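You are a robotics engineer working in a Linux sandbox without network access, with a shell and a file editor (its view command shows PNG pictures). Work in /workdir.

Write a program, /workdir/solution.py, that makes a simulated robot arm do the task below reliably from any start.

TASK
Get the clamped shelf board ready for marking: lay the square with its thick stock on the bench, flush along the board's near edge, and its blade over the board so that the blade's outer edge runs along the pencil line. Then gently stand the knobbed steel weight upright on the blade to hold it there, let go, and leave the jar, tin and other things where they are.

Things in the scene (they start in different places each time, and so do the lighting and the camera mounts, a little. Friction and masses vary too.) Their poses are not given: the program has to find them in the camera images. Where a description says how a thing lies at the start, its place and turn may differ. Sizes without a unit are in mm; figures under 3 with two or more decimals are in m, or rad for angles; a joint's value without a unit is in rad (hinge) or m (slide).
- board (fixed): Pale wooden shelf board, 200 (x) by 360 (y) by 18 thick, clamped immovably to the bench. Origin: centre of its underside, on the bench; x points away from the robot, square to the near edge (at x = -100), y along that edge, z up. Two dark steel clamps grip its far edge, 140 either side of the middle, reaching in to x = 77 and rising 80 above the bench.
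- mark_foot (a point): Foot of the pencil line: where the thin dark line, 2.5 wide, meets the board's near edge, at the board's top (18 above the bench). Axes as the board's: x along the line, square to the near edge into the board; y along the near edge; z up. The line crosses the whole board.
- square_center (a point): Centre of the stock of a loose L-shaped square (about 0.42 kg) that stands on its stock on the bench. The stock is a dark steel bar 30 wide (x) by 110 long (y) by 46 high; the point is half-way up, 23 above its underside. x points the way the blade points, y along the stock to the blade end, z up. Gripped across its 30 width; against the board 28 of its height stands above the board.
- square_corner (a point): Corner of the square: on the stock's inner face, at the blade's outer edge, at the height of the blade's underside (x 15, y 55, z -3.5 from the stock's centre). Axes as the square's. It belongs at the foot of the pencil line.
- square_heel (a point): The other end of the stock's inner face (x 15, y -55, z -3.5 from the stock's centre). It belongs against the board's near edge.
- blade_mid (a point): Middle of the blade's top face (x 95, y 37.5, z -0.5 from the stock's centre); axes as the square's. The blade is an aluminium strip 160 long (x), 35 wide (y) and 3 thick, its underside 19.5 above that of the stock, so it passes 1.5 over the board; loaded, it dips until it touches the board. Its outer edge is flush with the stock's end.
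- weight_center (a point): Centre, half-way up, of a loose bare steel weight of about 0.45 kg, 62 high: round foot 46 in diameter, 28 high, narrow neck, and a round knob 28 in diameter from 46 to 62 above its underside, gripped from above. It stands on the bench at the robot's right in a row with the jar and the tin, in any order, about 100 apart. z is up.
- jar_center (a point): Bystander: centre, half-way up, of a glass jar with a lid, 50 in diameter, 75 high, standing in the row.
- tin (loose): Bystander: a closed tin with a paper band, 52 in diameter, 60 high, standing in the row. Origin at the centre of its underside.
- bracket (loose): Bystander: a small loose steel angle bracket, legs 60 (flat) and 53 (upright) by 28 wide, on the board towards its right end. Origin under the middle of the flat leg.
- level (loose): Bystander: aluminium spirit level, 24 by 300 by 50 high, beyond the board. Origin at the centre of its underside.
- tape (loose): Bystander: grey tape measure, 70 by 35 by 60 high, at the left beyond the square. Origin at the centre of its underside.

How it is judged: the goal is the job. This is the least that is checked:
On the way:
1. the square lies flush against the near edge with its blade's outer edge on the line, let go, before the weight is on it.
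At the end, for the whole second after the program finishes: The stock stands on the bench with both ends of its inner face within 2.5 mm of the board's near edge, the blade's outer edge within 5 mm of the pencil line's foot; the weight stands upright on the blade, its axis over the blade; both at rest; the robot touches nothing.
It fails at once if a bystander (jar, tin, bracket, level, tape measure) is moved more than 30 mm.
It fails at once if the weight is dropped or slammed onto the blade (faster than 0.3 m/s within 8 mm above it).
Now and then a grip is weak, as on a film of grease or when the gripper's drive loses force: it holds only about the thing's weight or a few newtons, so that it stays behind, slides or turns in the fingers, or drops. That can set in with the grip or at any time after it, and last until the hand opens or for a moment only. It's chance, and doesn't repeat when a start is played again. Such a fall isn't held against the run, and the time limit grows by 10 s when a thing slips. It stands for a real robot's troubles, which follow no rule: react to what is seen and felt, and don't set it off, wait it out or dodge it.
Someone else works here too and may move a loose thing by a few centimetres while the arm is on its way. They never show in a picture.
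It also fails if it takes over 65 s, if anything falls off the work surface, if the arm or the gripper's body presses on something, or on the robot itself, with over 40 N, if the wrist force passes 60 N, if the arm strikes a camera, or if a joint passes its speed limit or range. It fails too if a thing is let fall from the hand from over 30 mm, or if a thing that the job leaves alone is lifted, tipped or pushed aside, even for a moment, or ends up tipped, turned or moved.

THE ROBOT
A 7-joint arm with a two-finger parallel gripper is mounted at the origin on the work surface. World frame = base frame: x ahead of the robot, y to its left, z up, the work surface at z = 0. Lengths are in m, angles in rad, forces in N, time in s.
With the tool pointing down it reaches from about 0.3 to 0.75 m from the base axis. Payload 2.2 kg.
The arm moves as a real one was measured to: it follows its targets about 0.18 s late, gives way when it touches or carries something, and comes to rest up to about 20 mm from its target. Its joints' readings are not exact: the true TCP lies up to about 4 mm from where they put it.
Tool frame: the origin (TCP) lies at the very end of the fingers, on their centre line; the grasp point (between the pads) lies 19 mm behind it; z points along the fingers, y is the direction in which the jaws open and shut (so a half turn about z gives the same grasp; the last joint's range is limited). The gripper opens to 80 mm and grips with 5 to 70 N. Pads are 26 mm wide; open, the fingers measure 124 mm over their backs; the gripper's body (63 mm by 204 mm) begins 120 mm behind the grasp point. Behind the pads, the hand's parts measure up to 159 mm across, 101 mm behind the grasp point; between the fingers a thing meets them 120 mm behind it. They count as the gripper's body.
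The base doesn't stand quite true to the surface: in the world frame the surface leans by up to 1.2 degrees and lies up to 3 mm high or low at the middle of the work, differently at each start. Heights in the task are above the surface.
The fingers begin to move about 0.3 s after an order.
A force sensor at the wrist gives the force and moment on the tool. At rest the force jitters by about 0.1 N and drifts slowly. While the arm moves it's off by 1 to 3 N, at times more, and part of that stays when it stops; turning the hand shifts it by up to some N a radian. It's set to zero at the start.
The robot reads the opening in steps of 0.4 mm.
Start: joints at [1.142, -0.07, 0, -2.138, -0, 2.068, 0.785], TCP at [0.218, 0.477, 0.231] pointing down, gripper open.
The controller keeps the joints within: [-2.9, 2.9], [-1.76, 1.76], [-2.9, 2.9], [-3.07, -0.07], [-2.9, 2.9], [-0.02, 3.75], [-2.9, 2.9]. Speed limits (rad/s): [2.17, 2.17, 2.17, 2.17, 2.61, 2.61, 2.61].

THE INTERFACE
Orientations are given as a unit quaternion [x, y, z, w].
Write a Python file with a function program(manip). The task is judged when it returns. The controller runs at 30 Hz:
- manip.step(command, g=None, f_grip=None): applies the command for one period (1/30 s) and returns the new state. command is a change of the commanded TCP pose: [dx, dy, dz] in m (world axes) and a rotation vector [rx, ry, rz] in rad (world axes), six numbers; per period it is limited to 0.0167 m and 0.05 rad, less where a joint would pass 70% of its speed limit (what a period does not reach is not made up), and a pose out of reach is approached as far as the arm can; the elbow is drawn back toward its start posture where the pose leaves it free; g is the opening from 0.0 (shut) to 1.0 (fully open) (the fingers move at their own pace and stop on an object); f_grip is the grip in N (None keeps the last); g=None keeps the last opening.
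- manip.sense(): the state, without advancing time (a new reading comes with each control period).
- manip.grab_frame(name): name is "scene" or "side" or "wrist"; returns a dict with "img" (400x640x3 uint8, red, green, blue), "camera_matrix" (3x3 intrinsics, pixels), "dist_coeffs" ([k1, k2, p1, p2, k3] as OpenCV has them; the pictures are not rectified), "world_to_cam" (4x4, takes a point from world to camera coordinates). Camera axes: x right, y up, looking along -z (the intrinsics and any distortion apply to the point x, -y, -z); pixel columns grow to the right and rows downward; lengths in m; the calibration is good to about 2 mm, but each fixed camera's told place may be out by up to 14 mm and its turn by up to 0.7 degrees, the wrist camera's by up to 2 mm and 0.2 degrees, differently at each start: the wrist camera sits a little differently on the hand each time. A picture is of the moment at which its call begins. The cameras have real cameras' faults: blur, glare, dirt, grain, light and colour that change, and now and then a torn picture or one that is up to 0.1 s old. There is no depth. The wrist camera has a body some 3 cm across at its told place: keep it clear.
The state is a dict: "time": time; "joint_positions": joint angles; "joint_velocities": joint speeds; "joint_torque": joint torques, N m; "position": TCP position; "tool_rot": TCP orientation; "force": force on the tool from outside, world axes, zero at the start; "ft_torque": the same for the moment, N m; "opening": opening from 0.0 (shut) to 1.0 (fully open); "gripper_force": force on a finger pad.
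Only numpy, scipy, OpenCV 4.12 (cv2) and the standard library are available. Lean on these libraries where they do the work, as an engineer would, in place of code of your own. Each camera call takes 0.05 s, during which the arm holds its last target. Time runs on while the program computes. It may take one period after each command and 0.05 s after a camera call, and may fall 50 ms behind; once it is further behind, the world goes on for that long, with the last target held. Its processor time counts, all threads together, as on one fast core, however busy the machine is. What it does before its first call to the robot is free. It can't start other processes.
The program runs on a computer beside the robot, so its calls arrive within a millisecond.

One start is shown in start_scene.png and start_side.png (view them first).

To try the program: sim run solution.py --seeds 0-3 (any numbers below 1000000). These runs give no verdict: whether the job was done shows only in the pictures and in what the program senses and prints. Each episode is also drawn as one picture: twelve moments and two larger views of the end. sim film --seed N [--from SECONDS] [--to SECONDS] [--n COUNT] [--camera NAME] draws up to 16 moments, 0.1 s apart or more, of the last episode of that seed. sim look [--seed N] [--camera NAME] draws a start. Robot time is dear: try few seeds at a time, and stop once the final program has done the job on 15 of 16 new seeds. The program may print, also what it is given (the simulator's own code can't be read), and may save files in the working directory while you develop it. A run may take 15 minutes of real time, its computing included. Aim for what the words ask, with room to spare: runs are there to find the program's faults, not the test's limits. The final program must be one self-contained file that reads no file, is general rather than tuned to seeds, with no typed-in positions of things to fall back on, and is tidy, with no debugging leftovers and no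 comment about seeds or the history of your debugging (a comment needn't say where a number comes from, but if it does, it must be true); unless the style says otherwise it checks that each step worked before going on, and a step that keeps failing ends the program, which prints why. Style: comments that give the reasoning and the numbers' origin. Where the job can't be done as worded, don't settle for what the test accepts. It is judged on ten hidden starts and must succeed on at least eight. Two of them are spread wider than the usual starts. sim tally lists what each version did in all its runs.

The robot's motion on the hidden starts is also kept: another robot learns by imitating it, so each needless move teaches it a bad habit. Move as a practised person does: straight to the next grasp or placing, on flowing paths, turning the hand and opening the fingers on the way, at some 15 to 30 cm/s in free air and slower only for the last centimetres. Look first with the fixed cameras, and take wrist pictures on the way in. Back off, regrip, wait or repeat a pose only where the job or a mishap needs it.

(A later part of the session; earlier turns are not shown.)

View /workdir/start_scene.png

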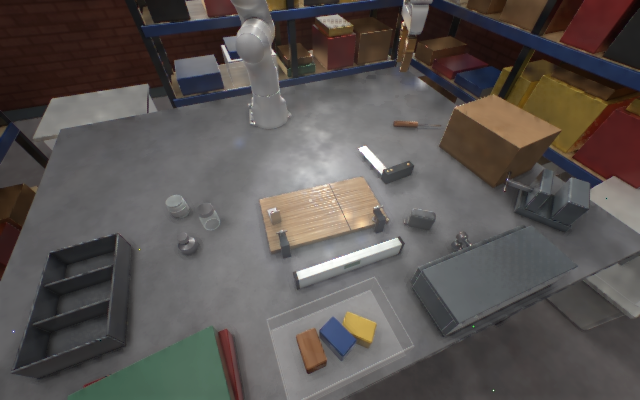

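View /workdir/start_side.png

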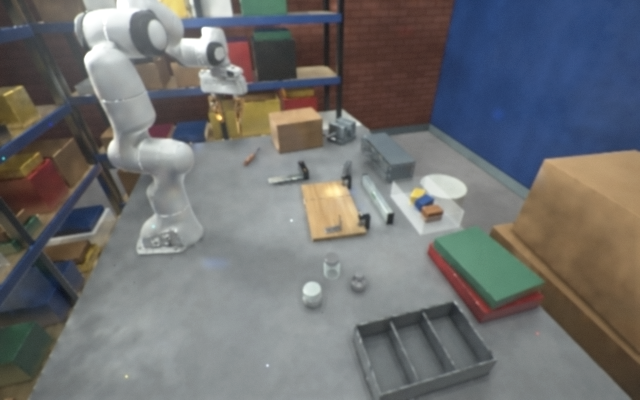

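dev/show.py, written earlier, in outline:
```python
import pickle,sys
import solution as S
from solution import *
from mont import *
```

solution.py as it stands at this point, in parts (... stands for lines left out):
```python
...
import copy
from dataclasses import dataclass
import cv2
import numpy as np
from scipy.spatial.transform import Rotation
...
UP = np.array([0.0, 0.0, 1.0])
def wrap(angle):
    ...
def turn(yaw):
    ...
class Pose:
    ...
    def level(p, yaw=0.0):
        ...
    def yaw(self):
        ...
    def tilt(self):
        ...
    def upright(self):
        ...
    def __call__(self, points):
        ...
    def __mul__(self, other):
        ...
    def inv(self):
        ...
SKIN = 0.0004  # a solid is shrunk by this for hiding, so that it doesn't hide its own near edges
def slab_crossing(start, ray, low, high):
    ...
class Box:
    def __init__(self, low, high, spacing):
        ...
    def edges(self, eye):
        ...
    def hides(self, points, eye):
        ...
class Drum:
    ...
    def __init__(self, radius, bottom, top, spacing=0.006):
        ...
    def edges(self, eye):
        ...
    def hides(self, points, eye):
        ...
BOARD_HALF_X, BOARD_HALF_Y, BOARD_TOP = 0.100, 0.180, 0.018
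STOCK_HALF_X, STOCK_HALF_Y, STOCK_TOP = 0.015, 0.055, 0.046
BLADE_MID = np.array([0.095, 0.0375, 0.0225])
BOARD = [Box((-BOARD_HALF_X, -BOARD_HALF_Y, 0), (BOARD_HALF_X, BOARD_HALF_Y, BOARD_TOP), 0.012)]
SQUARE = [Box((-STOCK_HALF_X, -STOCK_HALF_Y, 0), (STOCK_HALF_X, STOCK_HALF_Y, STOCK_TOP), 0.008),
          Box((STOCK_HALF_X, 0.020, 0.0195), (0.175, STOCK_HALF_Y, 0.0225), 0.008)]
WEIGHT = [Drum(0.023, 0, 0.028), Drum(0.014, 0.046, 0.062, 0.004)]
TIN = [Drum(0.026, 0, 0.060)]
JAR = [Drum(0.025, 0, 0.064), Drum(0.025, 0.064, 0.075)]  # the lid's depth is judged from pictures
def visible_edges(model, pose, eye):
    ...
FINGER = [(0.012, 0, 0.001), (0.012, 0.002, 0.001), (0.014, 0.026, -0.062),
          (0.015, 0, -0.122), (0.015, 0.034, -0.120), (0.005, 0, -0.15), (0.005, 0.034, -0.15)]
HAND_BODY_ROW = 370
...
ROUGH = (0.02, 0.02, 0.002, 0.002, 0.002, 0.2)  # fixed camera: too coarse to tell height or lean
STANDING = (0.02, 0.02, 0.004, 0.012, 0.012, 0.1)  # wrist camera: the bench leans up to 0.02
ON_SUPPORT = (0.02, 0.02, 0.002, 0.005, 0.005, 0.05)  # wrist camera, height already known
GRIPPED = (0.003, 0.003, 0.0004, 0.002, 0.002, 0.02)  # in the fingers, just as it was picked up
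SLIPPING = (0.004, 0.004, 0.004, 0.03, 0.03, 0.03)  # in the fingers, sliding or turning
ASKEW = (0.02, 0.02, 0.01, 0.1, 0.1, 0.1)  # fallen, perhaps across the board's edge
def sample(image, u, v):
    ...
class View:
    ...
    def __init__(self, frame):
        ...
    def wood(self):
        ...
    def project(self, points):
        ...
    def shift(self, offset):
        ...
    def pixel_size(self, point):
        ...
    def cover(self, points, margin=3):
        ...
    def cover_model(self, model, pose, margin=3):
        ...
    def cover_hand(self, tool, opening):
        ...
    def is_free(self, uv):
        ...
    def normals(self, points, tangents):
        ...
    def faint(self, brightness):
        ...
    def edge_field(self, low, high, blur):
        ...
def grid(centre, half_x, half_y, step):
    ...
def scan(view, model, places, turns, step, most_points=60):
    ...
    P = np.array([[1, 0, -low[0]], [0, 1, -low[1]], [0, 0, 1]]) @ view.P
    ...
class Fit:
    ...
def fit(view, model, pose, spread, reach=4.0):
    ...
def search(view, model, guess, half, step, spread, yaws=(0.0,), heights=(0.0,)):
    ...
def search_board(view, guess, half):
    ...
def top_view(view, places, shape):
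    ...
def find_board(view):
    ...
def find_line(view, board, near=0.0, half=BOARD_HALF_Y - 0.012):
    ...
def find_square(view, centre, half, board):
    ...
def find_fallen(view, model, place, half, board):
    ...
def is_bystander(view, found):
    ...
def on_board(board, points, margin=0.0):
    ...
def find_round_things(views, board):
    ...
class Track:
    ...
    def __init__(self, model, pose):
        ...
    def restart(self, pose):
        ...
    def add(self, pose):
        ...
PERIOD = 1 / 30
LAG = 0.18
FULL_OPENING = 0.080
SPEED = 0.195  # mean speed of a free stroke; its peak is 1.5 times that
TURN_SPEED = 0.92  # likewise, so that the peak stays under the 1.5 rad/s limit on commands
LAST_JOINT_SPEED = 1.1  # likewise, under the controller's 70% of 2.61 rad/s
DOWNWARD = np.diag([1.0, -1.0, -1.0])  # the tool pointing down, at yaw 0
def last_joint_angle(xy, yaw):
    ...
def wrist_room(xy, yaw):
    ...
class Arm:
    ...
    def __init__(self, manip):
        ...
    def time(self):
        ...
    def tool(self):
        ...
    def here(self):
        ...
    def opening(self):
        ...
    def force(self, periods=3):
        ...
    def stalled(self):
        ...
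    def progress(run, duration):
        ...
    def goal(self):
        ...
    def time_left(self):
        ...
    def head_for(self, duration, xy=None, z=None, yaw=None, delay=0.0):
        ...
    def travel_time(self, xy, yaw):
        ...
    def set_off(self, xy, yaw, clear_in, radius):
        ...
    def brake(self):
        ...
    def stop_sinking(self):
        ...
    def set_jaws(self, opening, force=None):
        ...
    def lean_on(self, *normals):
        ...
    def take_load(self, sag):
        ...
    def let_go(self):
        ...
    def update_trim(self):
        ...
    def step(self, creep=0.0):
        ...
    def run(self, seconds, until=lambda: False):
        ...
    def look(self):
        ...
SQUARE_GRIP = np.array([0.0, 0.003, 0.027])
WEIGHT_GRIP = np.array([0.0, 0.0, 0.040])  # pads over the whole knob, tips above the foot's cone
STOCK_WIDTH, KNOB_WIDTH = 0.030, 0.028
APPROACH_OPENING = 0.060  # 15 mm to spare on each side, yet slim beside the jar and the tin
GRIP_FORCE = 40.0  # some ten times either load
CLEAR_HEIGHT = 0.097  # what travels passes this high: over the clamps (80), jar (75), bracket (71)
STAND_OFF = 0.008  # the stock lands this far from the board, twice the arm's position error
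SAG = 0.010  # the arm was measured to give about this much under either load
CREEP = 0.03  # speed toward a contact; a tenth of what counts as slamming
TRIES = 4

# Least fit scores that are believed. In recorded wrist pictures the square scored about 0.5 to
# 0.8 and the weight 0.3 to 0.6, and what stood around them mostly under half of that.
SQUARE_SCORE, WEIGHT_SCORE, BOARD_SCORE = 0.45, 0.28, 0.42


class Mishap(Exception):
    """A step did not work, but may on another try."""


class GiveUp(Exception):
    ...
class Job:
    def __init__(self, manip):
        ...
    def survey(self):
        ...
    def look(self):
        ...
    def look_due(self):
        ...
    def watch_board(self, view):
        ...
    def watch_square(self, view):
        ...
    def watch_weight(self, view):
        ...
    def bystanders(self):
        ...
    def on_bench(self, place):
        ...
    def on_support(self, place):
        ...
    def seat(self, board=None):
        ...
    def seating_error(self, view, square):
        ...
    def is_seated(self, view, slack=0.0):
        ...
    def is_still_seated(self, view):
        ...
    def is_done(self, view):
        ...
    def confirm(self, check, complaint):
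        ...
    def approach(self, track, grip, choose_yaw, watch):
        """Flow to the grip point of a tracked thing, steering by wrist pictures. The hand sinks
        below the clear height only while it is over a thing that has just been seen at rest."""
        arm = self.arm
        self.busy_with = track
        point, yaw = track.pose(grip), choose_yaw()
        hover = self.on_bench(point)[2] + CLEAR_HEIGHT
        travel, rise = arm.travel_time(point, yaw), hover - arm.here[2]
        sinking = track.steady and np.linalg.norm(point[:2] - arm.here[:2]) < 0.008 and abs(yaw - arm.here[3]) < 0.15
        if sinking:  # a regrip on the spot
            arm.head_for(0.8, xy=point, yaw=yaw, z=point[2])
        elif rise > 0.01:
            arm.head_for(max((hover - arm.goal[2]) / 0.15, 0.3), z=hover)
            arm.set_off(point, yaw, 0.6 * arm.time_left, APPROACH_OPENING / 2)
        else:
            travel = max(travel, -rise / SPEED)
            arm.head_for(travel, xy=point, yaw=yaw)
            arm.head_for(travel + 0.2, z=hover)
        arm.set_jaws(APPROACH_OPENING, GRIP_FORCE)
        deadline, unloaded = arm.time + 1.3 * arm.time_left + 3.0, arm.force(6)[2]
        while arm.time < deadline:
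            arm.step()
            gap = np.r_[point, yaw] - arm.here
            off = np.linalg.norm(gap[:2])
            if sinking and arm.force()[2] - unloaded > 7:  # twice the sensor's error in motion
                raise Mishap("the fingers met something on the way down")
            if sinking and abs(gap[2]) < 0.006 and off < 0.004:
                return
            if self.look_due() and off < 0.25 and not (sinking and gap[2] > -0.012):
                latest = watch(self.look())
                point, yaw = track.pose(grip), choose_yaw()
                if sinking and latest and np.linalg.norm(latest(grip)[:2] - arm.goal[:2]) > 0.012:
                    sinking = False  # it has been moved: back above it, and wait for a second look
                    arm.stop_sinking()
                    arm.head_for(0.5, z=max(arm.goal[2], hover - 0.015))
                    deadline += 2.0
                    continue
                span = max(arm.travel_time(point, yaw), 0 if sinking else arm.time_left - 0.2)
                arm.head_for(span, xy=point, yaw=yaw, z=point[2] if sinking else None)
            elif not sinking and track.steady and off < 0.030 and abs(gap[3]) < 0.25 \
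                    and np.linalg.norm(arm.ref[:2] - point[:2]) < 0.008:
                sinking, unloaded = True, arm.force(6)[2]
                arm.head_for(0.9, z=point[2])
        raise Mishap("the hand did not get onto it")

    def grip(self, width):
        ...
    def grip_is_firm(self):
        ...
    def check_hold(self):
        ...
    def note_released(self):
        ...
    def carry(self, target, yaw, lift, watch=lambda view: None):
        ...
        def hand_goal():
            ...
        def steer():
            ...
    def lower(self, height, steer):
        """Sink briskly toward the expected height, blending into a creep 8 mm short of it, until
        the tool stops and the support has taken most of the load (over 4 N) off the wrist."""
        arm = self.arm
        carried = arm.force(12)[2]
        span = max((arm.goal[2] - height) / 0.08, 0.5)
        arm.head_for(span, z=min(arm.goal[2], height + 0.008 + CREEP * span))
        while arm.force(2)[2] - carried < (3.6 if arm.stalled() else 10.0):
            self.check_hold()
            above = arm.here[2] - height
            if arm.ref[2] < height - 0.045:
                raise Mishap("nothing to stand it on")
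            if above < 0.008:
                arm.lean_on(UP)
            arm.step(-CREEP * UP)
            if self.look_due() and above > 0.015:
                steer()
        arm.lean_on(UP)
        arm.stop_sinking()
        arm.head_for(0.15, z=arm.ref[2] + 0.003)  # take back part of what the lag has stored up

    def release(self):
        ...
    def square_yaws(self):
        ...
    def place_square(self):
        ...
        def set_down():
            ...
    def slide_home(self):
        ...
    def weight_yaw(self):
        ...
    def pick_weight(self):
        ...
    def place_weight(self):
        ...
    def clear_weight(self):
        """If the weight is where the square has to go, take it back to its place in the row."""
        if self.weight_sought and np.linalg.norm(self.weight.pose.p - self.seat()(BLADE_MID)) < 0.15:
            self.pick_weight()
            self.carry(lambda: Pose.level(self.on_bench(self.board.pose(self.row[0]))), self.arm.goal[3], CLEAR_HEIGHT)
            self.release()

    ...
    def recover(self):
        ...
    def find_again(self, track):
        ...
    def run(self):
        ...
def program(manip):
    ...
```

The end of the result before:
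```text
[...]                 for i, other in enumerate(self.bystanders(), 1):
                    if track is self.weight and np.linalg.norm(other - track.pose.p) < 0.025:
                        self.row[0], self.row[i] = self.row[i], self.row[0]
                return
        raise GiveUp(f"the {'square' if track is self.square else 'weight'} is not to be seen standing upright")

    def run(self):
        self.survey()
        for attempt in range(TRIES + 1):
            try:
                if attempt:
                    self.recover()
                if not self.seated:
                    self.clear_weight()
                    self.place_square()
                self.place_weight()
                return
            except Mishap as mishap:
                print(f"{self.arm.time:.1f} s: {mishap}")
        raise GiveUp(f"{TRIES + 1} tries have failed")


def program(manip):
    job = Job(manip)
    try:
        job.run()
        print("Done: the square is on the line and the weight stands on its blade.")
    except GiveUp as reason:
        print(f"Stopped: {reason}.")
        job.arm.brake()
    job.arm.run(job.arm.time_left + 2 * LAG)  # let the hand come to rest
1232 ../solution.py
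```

```bash
cd /workdir/dev; python3 - <<'E'
def rep(s,a,b):
    assert a in s,a
    return s.replace(a,b)
s=open('p3_task.py').read()
s=rep(s,'''                raise Mishap("the fingers met''','''                arm.stop_sinking()
                arm.head_for(0.5, z=arm.here[2] + 0.04)
                arm.run(0.5)
                raise Mishap("the fingers met''')
s=rep(s,"        if self.weight_sought and np.linalg.norm(self.weight.pose.p - self.seat()(BLADE_MID)) < 0.15:","        place = self.weight.pose.p\n        if on_board(self.board.pose, place, 0.06) and abs(self.seat().inv()(place)[1]) < 0.11 and self.weight_sought:")
s=rep(s,"0.45, 0.28, 0.42","0.45, 0.28, 0.40")
open('p3_task.py','w').write(s)
E
cat p1_vision.py p2_motion.py p3_task.py > ../solution.py
cat > t4.py <<'E'
from show import *
import glob,re
for s in (27,30,35,38,39,40,41,42,43,44,45,18):
    L=load(s);F=L['fits'];out={'SQUARE':[],'WEIGHT':[]}
    for k in range(1,len(F)-1):
        if F[k][2]=='h' and F[k-1][2]=='s': out[F[k][1]].append((F[k-1][5],max(F[k][5],F[k+1][5])-F[k-1][5]))
    print(s,*['%s firm>=%.2f  slid-firm first %.2f max %.2f |'%(k,min(x[0] for x in v),v[0][1],max(x[1] for x in v)) for k,v in out.items()])
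np.set_printoptions(precision=2)
m=[]
for fn in sorted(glob.glob('data/r*.pkl')):
    L=load(re.findall(r'\d+',fn)[0]);scene,side=View(L['frames'][0][2]),View(L['frames'][1][2])
    b=find_board(scene);P=Pose.level(b.pose.p*[1,1,0],b.pose.yaw);scene.shift(P.p-b.pose.p);side.shift(P.p-search_board(side,P,.045).pose.p)
    r=find_round_things((scene,side),P)
    def sc(mod,p): return np.mean([scan(v,mod,grid(p,.009,.009,.003)[0],[np.eye(3)],.003).max() for v in (scene,side)])
    M=np.array([[sc(mod,x[1]) for x in r] for mod in (WEIGHT,TIN,JAR)])
    m.append((min(M[0,0]+M[i,i]-M[0,i]-M[i,0] for i in (1,2)),b.score,find_line(scene,b.pose)[1],min(x[0] for x in r)))
m=np.array(m);print(len(m),'swap margin, board score, line, least row score: min',m.min(0),'median',np.median(m,0))
E
python3 t4.py; sed -n '/^def find_board/,$p' p1_vision.py
```

```text
27 SQUARE firm>=0.50  slid-firm first 0.04 max 0.10 | WEIGHT firm>=0.37  slid-firm first 0.03 max 0.06 |
30 SQUARE firm>=0.55  slid-firm first 0.10 max 0.10 | WEIGHT firm>=0.43  slid-firm first 0.08 max 0.08 |
35 SQUARE firm>=0.52  slid-firm first -0.01 max 0.08 | WEIGHT firm>=0.42  slid-firm first 0.00 max 0.02 |
38 SQUARE firm>=0.62  slid-firm first 0.00 max 0.16 | WEIGHT firm>=0.44  slid-firm first 0.02 max 0.07 |
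39 SQUARE firm>=0.61  slid-firm first 0.00 max 0.03 | WEIGHT firm>=0.53  slid-firm first 0.08 max 0.08 |
40 SQUARE firm>=0.43  slid-firm first 0.11 max 0.35 | WEIGHT firm>=0.60  slid-firm first 0.05 max 0.07 |
41 SQUARE firm>=0.65  slid-firm first 0.03 max 0.06 | WEIGHT firm>=0.49  slid-firm first 0.02 max 0.09 |
42 SQUARE firm>=0.61  slid-firm first 0.01 max 0.05 | WEIGHT firm>=0.44  slid-firm first 0.04 max 0.09 |
43 SQUARE firm>=0.53  slid-firm first 0.01 max 0.03 | WEIGHT firm>=0.52  slid-firm first 0.02 max 0.04 |
44 SQUARE firm>=0.47  slid-firm first 0.04 max 0.07 | WEIGHT firm>=0.44  slid-firm first 0.11 max 0.14 |
45 SQUARE firm>=0.44  slid-firm first 0.07 max 0.09 | WEIGHT firm>=0.27  slid-firm first -0.00 max 0.02 |
18 SQUARE firm>=0.51  slid-firm first 0.00 max 0.18 | WEIGHT firm>=0.48  slid-firm first -0.02 max 0.03 |
45 swap margin, board score, line, least row score: min [0.19 0.34 0.03 0.25] median [0.39 0.53 0.14 0.37]
def find_board(view):
    """The board in a fixed camera: the board-sized patch of wood colour, then its edges."""
    step = 0.004
    places, shape = grid([0.55, 0, BOARD_TOP], 0.33, 0.42, step)  # all the arm can reach ahead
    top, _ = top_view(view, places, shape)
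    warmth = cv2.blur((top[..., 0] - top[..., 2]) / (top.sum(2) + 20), (3, 3))
    warmth = np.clip((warmth - np.median(warmth)) / 0.08, 0, 1)  # bench 0, wood 1
    # A template of the board in a frame of bench, tried at every turn up to 40 degrees.
    cells, size = grid([0, 0, 0], 0.24, 0.24, step)
    warmth = cv2.copyMakeBorder(warmth, *[size[0] // 2] * 4, cv2.BORDER_CONSTANT)
    best = (-np.inf, None)
    for yaw in np.radians(np.arange(-40, 41, 4)):
        outside = (np.abs(cells @ turn(yaw))[:, :2] - [BOARD_HALF_X, BOARD_HALF_Y]).max(1)
        template = np.where(outside < 0, 1, -1) * (np.abs(outside) < 0.03)
        match = cv2.matchTemplate(warmth, template.reshape(size).astype(np.float32), cv2.TM_CCORR)
        if match.max() > best[0]:
            best = (match.max(), Pose.level(places[match.argmax()] - BOARD_TOP * UP, yaw))
    return search_board(view, best[1], 0.015)


def find_line(view, board, near=0.0, half=BOARD_HALF_Y - 0.012):
    """The pencil line's y on the board, and by what share it is darker than the wood beside it."""
    step = 0.0005
    x, y = np.meshgrid(np.linspace(-0.097, 0.097, 66), near + np.arange(-half, half, step), indexing="ij")
    top, free = top_view(view, board(np.c_[x.ravel(), y.ravel(), np.full(x.size, BOARD_TOP)]), x.shape)
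    grey = np.log(top.mean(2) + 5)
    side = round((0.00125 + 2 * view.pixel_size(board((0, near, 0)))) / step)
    left, mid, right = np.s_[:, :-2 * side], np.s_[:, side:-side], np.s_[:, 2 * side:]
    free = free[left] & free[mid] & free[right]
    dip = (grey[left] + grey[right]) / 2 - grey[mid] - 0.25 * np.abs(grey[left] - grey[right])
    dip = (np.minimum(dip, 0.7) * free).sum(0) / np.maximum(free.sum(0), 10)
    best = dip.argmax()
    about = np.maximum(dip - 0.5 * dip[best], 0) * (np.abs(np.arange(len(dip)) - best) <= side)
    return about @ y[mid][0] / (about.sum() + 1e-12), float(dip[best])


def find_square(view, centre, half, board):
    """Likeliest poses of the square, at any turn, in a patch of bench seen by a fixed camera."""
    step = 0.006
    yaws = np.radians(np.arange(0, 360, 5))
    fits = []
    # Tiles, because which edges show, and at what slant, is worked out once for each scan.
    tiles = [grid(centre + half / 2 * np.array([i, j, 0]), half / 2, half / 2, step)[0]
             for i in (-1, 1) for j in (-1, 1)]
    places = np.vstack(tiles)
    scores = np.hstack([scan(view, SQUARE, t, [turn(a) for a in yaws], step, 48) for t in tiles])
    scores[:, on_board(board, places)] = -1
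    for _ in range(6):
        i, j = np.unravel_index(scores.argmax(), scores.shape)
        fits.append(fit(view, SQUARE, Pose.level(places[j], yaws[i]), ROUGH, 3.0))
        scores[np.ix_(np.abs(wrap(yaws - yaws[i])) < 0.3,
                      np.linalg.norm(places - places[j], axis=1) < 0.03)] = -1
    return sorted(fits, key=lambda f: -f.score)


def find_fallen(view, model, place, half, board):
    """Fits, best first, of a thing that has come down upright within `half` of a place on the
    bench, where it may also have landed on the board."""
    if model is SQUARE:
        step, yaws, spread = 0.04 * half, np.radians(np.arange(0, 360, 6)), ASKEW
    else:
        step, yaws, spread = 0.002, [0.0], ON_SUPPORT
    turns = [turn(yaw) for yaw in yaws]
    fits = []
    for height in (0.0, BOARD_TOP):
        places, _ = grid(place + height * UP, half, half, max(step, half / 80))
        places = places[on_board(board, places, 0.03) if height else ~on_board(board, places)]
        if len(places):
            scores = scan(view, model, places, turns, step, 48)
            for _ in range(4):
                i, j = np.unravel_index(scores.argmax(), scores.shape)
                fits.append(fit(view, model, Pose(turns[i], places[j]), spread, 6.0))
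                scores[:, np.linalg.norm(places - places[j], axis=1) < 0.012] = -1
    return sorted(fits, key=lambda f: -f.score * np.sqrt(f.shown))


def is_bystander(view, found):
    """Whether what was fitted as the weight is better explained as the tin or the jar."""
    guess = Pose.level(found.pose.p)
    return any(search(view, model, guess, 0.012, 0.002, ON_SUPPORT).score > found.score for model in (TIN, JAR))


def on_board(board, points, margin=0.0):
    return (np.abs(board.inv()(points)[..., :2]) < np.add([BOARD_HALF_X, BOARD_HALF_Y], margin)).all(-1)


def find_round_things(views, board):
    """Places of the weight, the tin and the jar: the best three that stand clear of each other."""
    step = 0.003
    places, shape = grid([0.51, -0.33, 0], 0.25, 0.25, step)  # within reach at the robot's right
    barred = on_board(board, places, 0.02)
    peaks = []
    for model in (WEIGHT, TIN, JAR):
        total = 0
        for view in views:
            score = np.hstack([scan(view, model, part, [np.eye(3)], step)[0]
                               for part in np.array_split(places, 3)])
            # The cameras still disagree by some mm, so each peak is widened before they are added.
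            score = score.reshape(shape)
            total = total + (0.8 * cv2.dilate(score, np.ones((5, 5))) + 0.2 * score) / len(views)
        total = np.where(barred, -1, total.ravel())
        peaks.append([])
        for _ in range(5):
            j = total.argmax()
            peaks[-1].append((total[j], places[j]))
            total[np.linalg.norm(places - places[j], axis=1) < 0.03] = -1
    trios = [(w, t, j) for w in peaks[0] for t in peaks[1] for j in peaks[2]
             if min(np.linalg.norm(a[1] - b[1]) for a, b in ((w, t), (w, j), (t, j))) > 0.05]
    return max(trios, key=lambda trio: sum(score for score, _ in trio))
```

```bash
cd /workdir/dev; cat > t5.py <<'E'
from show import *
import glob,re
ims=[];rows=[]
for fn in sorted(glob.glob('data/r*.pkl')):
    s=re.findall(r'\d+',fn)[0];L=load(s);scene=View(L['frames'][0][2]);b=find_board(scene);ly,d=find_line(scene,b.pose)
    true=L['foot'][-1][2] if 'foot' in L else np.nan
    rows.append((d,s,b.score,ly*1e3,true*1e3,scene.grain,L['frames'][0][2]['img'][120:320,220:440]))
rows.sort(key=lambda r:r[0])
for r in rows[:6]: print('dark %.3f seed %s score %.2f line %.1f final %.1f grain %.1f'%r[:6])
print('max line err',np.nanmax([abs(r[3]-r[4]) for r in rows]))
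mont([cv2.resize(r[-1],None,fx=2.5,fy=2.5) for r in rows[:3]],3,'a.png')
E
python3 t5.py; python3 show.py 40 fits | grep SQUARE | awk '$2>4 && $2<10.5' | awk 'NR%3!=0'; python3 show.py 40 steps 4 8.6 6 | cut -c1-6,80-
```

View /workdir/dev/a.png

```text
dark 0.033 seed 29 score 0.39 line -16.4 final -16.4 grain 0.4
dark 0.057 seed 44 score 0.48 line 92.0 final 91.5 grain 0.9
dark 0.060 seed 21 score 0.46 line 108.3 final 107.5 grain 0.3
dark 0.069 seed 38 score 0.45 line -14.2 final -14.3 grain 0.5
dark 0.089 seed 22 score 0.47 line 108.5 final 108.3 grain 0.6
dark 0.091 seed 14 score 0.34 line 51.1 final 51.5 grain 1.5
max line err 1.8963370808856013
10 4.78 [523.1 378.4  49.8] SQUARE s [520.9 378.2  23.6] [   0.5   -1.  -119.5] 0.52 0.80
10 4.78 [523.1 378.4  49.8] SQUARE h [ -3.4  -1.2 -32. ] [ -0.7  -3.1 -89.4] 0.63 0.73
11 5.76 [519.4 295.6 102.5] SQUARE s [516.5 295.   76.2] [ -0.4  -1.6 -88.6] 0.59 0.78
11 5.76 [519.4 295.6 102.5] SQUARE h [ -3.6  -0.5 -31.7] [ -0.5  -1.9 -89.7] 0.80 0.73
12 6.08 [512.4 242.9 106.3] SQUARE s [509.8 241.5  80.1] [ -0.   -1.2 -68.3] 0.59 0.79
12 6.08 [512.4 242.9 106.3] SQUARE h [ -4.3   1.1 -31.9] [ -1.1   0.  -89.8] 0.72 0.81
13 6.39 [511.5 190.1 102.1] SQUARE s [510.2 187.8  75.8] [  0.1  -1.1 -47.8] 0.49 0.80
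13 6.39 [511.5 190.1 102.1] SQUARE h [ -4.3   1.3 -30.8] [ -1.7   0.3 -89.8] 0.64 0.81
14 6.71 [510.7 140.6 104.9] SQUARE s [510.2 138.2  78.7] [  0.4  -1.2 -29.3] 0.49 0.80
14 6.71 [510.7 140.6 104.9] SQUARE h [ -4.1   1.5 -31.9] [ -1.1   0.4 -90. ] 0.69 0.80
15 7.03 [507.9 103.  103.7] SQUARE s [507.7 100.6  77.4] [  0.4  -1.3 -15.2] 0.47 0.79
15 7.03 [507.9 103.  103.7] SQUARE h [ -4.    1.6 -32.4] [ -0.9   0.5 -90.1] 0.76 0.81
16 7.34 [505.8  84.9  96.7] SQUARE s [506.2  82.6  70.4] [ 0.4 -1.6 -8.2] 0.43 0.81
16 7.34 [505.8  84.9  96.7] SQUARE h [ -4.    1.6 -32.5] [ -1.    0.5 -90. ] 0.72 0.81
17 7.66 [503.3  83.2  79. ] SQUARE s [503.9  80.8  52.7] [ 0.3 -1.7 -6.4] 0.45 0.80
17 7.66 [503.3  83.2  79. ] SQUARE h [ -4.1   1.5 -32.6] [ -1.1   0.3 -90. ] 0.74 0.80
18 7.97 [504.9  82.5  53.4] SQUARE s [505.6  80.   27.3] [-0.  -1.6 -6. ] 0.44 0.79
18 7.97 [504.9  82.5  53.4] SQUARE h [ -4.1   1.1 -32.6] [ -1.2   0.1 -89.8] 0.79 0.80
19 9.32 [515.5  84.2  29.5] SQUARE s [516.7  81.9   3.5] [ 0.3 -2.3 -5.4] 0.49 0.79
19 9.32 [515.5  84.2  29.5] SQUARE h [ -4.8   2.  -33. ] [ -1.6   1.2 -89.6] 0.83 0.81
20 10.11 [520.5  83.7  29.8] SQUARE s [512.9  79.9  -3.6] [-0.9  0.6 -6.5] 0.81 1.00
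4.01 [ F [ 0.4 -0.3 -0.1] o 53.8 0
4.21 [.4] F [-1.2 -2.4  0.4] o 34.5 1
4.41 [ F [ 1.  -0.4 -3.5] o 27.8 40
4.61 [ 11.7] F [ 0.4 -1.5 -4.4] o 26.7 40
4.86 [ 11.7] F [ 0.4 -0.3 -5. ] o 26.7 40
5.06 [.8] F [-0.1  0.9 -4. ] o 26.7 40
5.26 [.1] F [-0.1  0.6 -2. ] o 26.7 40
5.46 [ 12.2] F [ 1.5 -0.3 -5.2] o 26.7 40
5.66 [ 16. ] F [-0.3  0.6 -2.1] o 26.7 40
5.91 [ 13.3] F [ 0.4  0.3 -3.5] o 26.7 40
6.16 [ 10.9] F [ 0.1  0.  -4. ] o 26.7 40
6.36 [ 13.2] F [ 1.7  0.9 -5.1] o 26.7 40
6.61 [ 12.6] F [-1.2  1.  -2.1] o 26.7 40
6.86 [.6] F [-0.2 -2.3 -4.6] o 26.7 40
7.11 [.6] F [-0.  -0.2 -2.7] o 26.7 40
7.31 [.3] F [-0.5  0.1 -3. ] o 26.7 40
7.56 [.9] F [ 0.4 -0.  -3.6] o 26.7 40
7.81 [.9] F [-0.6  0.6 -4.9] o 26.7 40
8.06 [.7] F [-0.1 -0.4 -4. ] o 26.7 40
8.26 [ F [ 0.1  0.  -3.8] o 26.7 40
8.46 [ F [-0.5  0.6 -4. ] o 26.7 40
```

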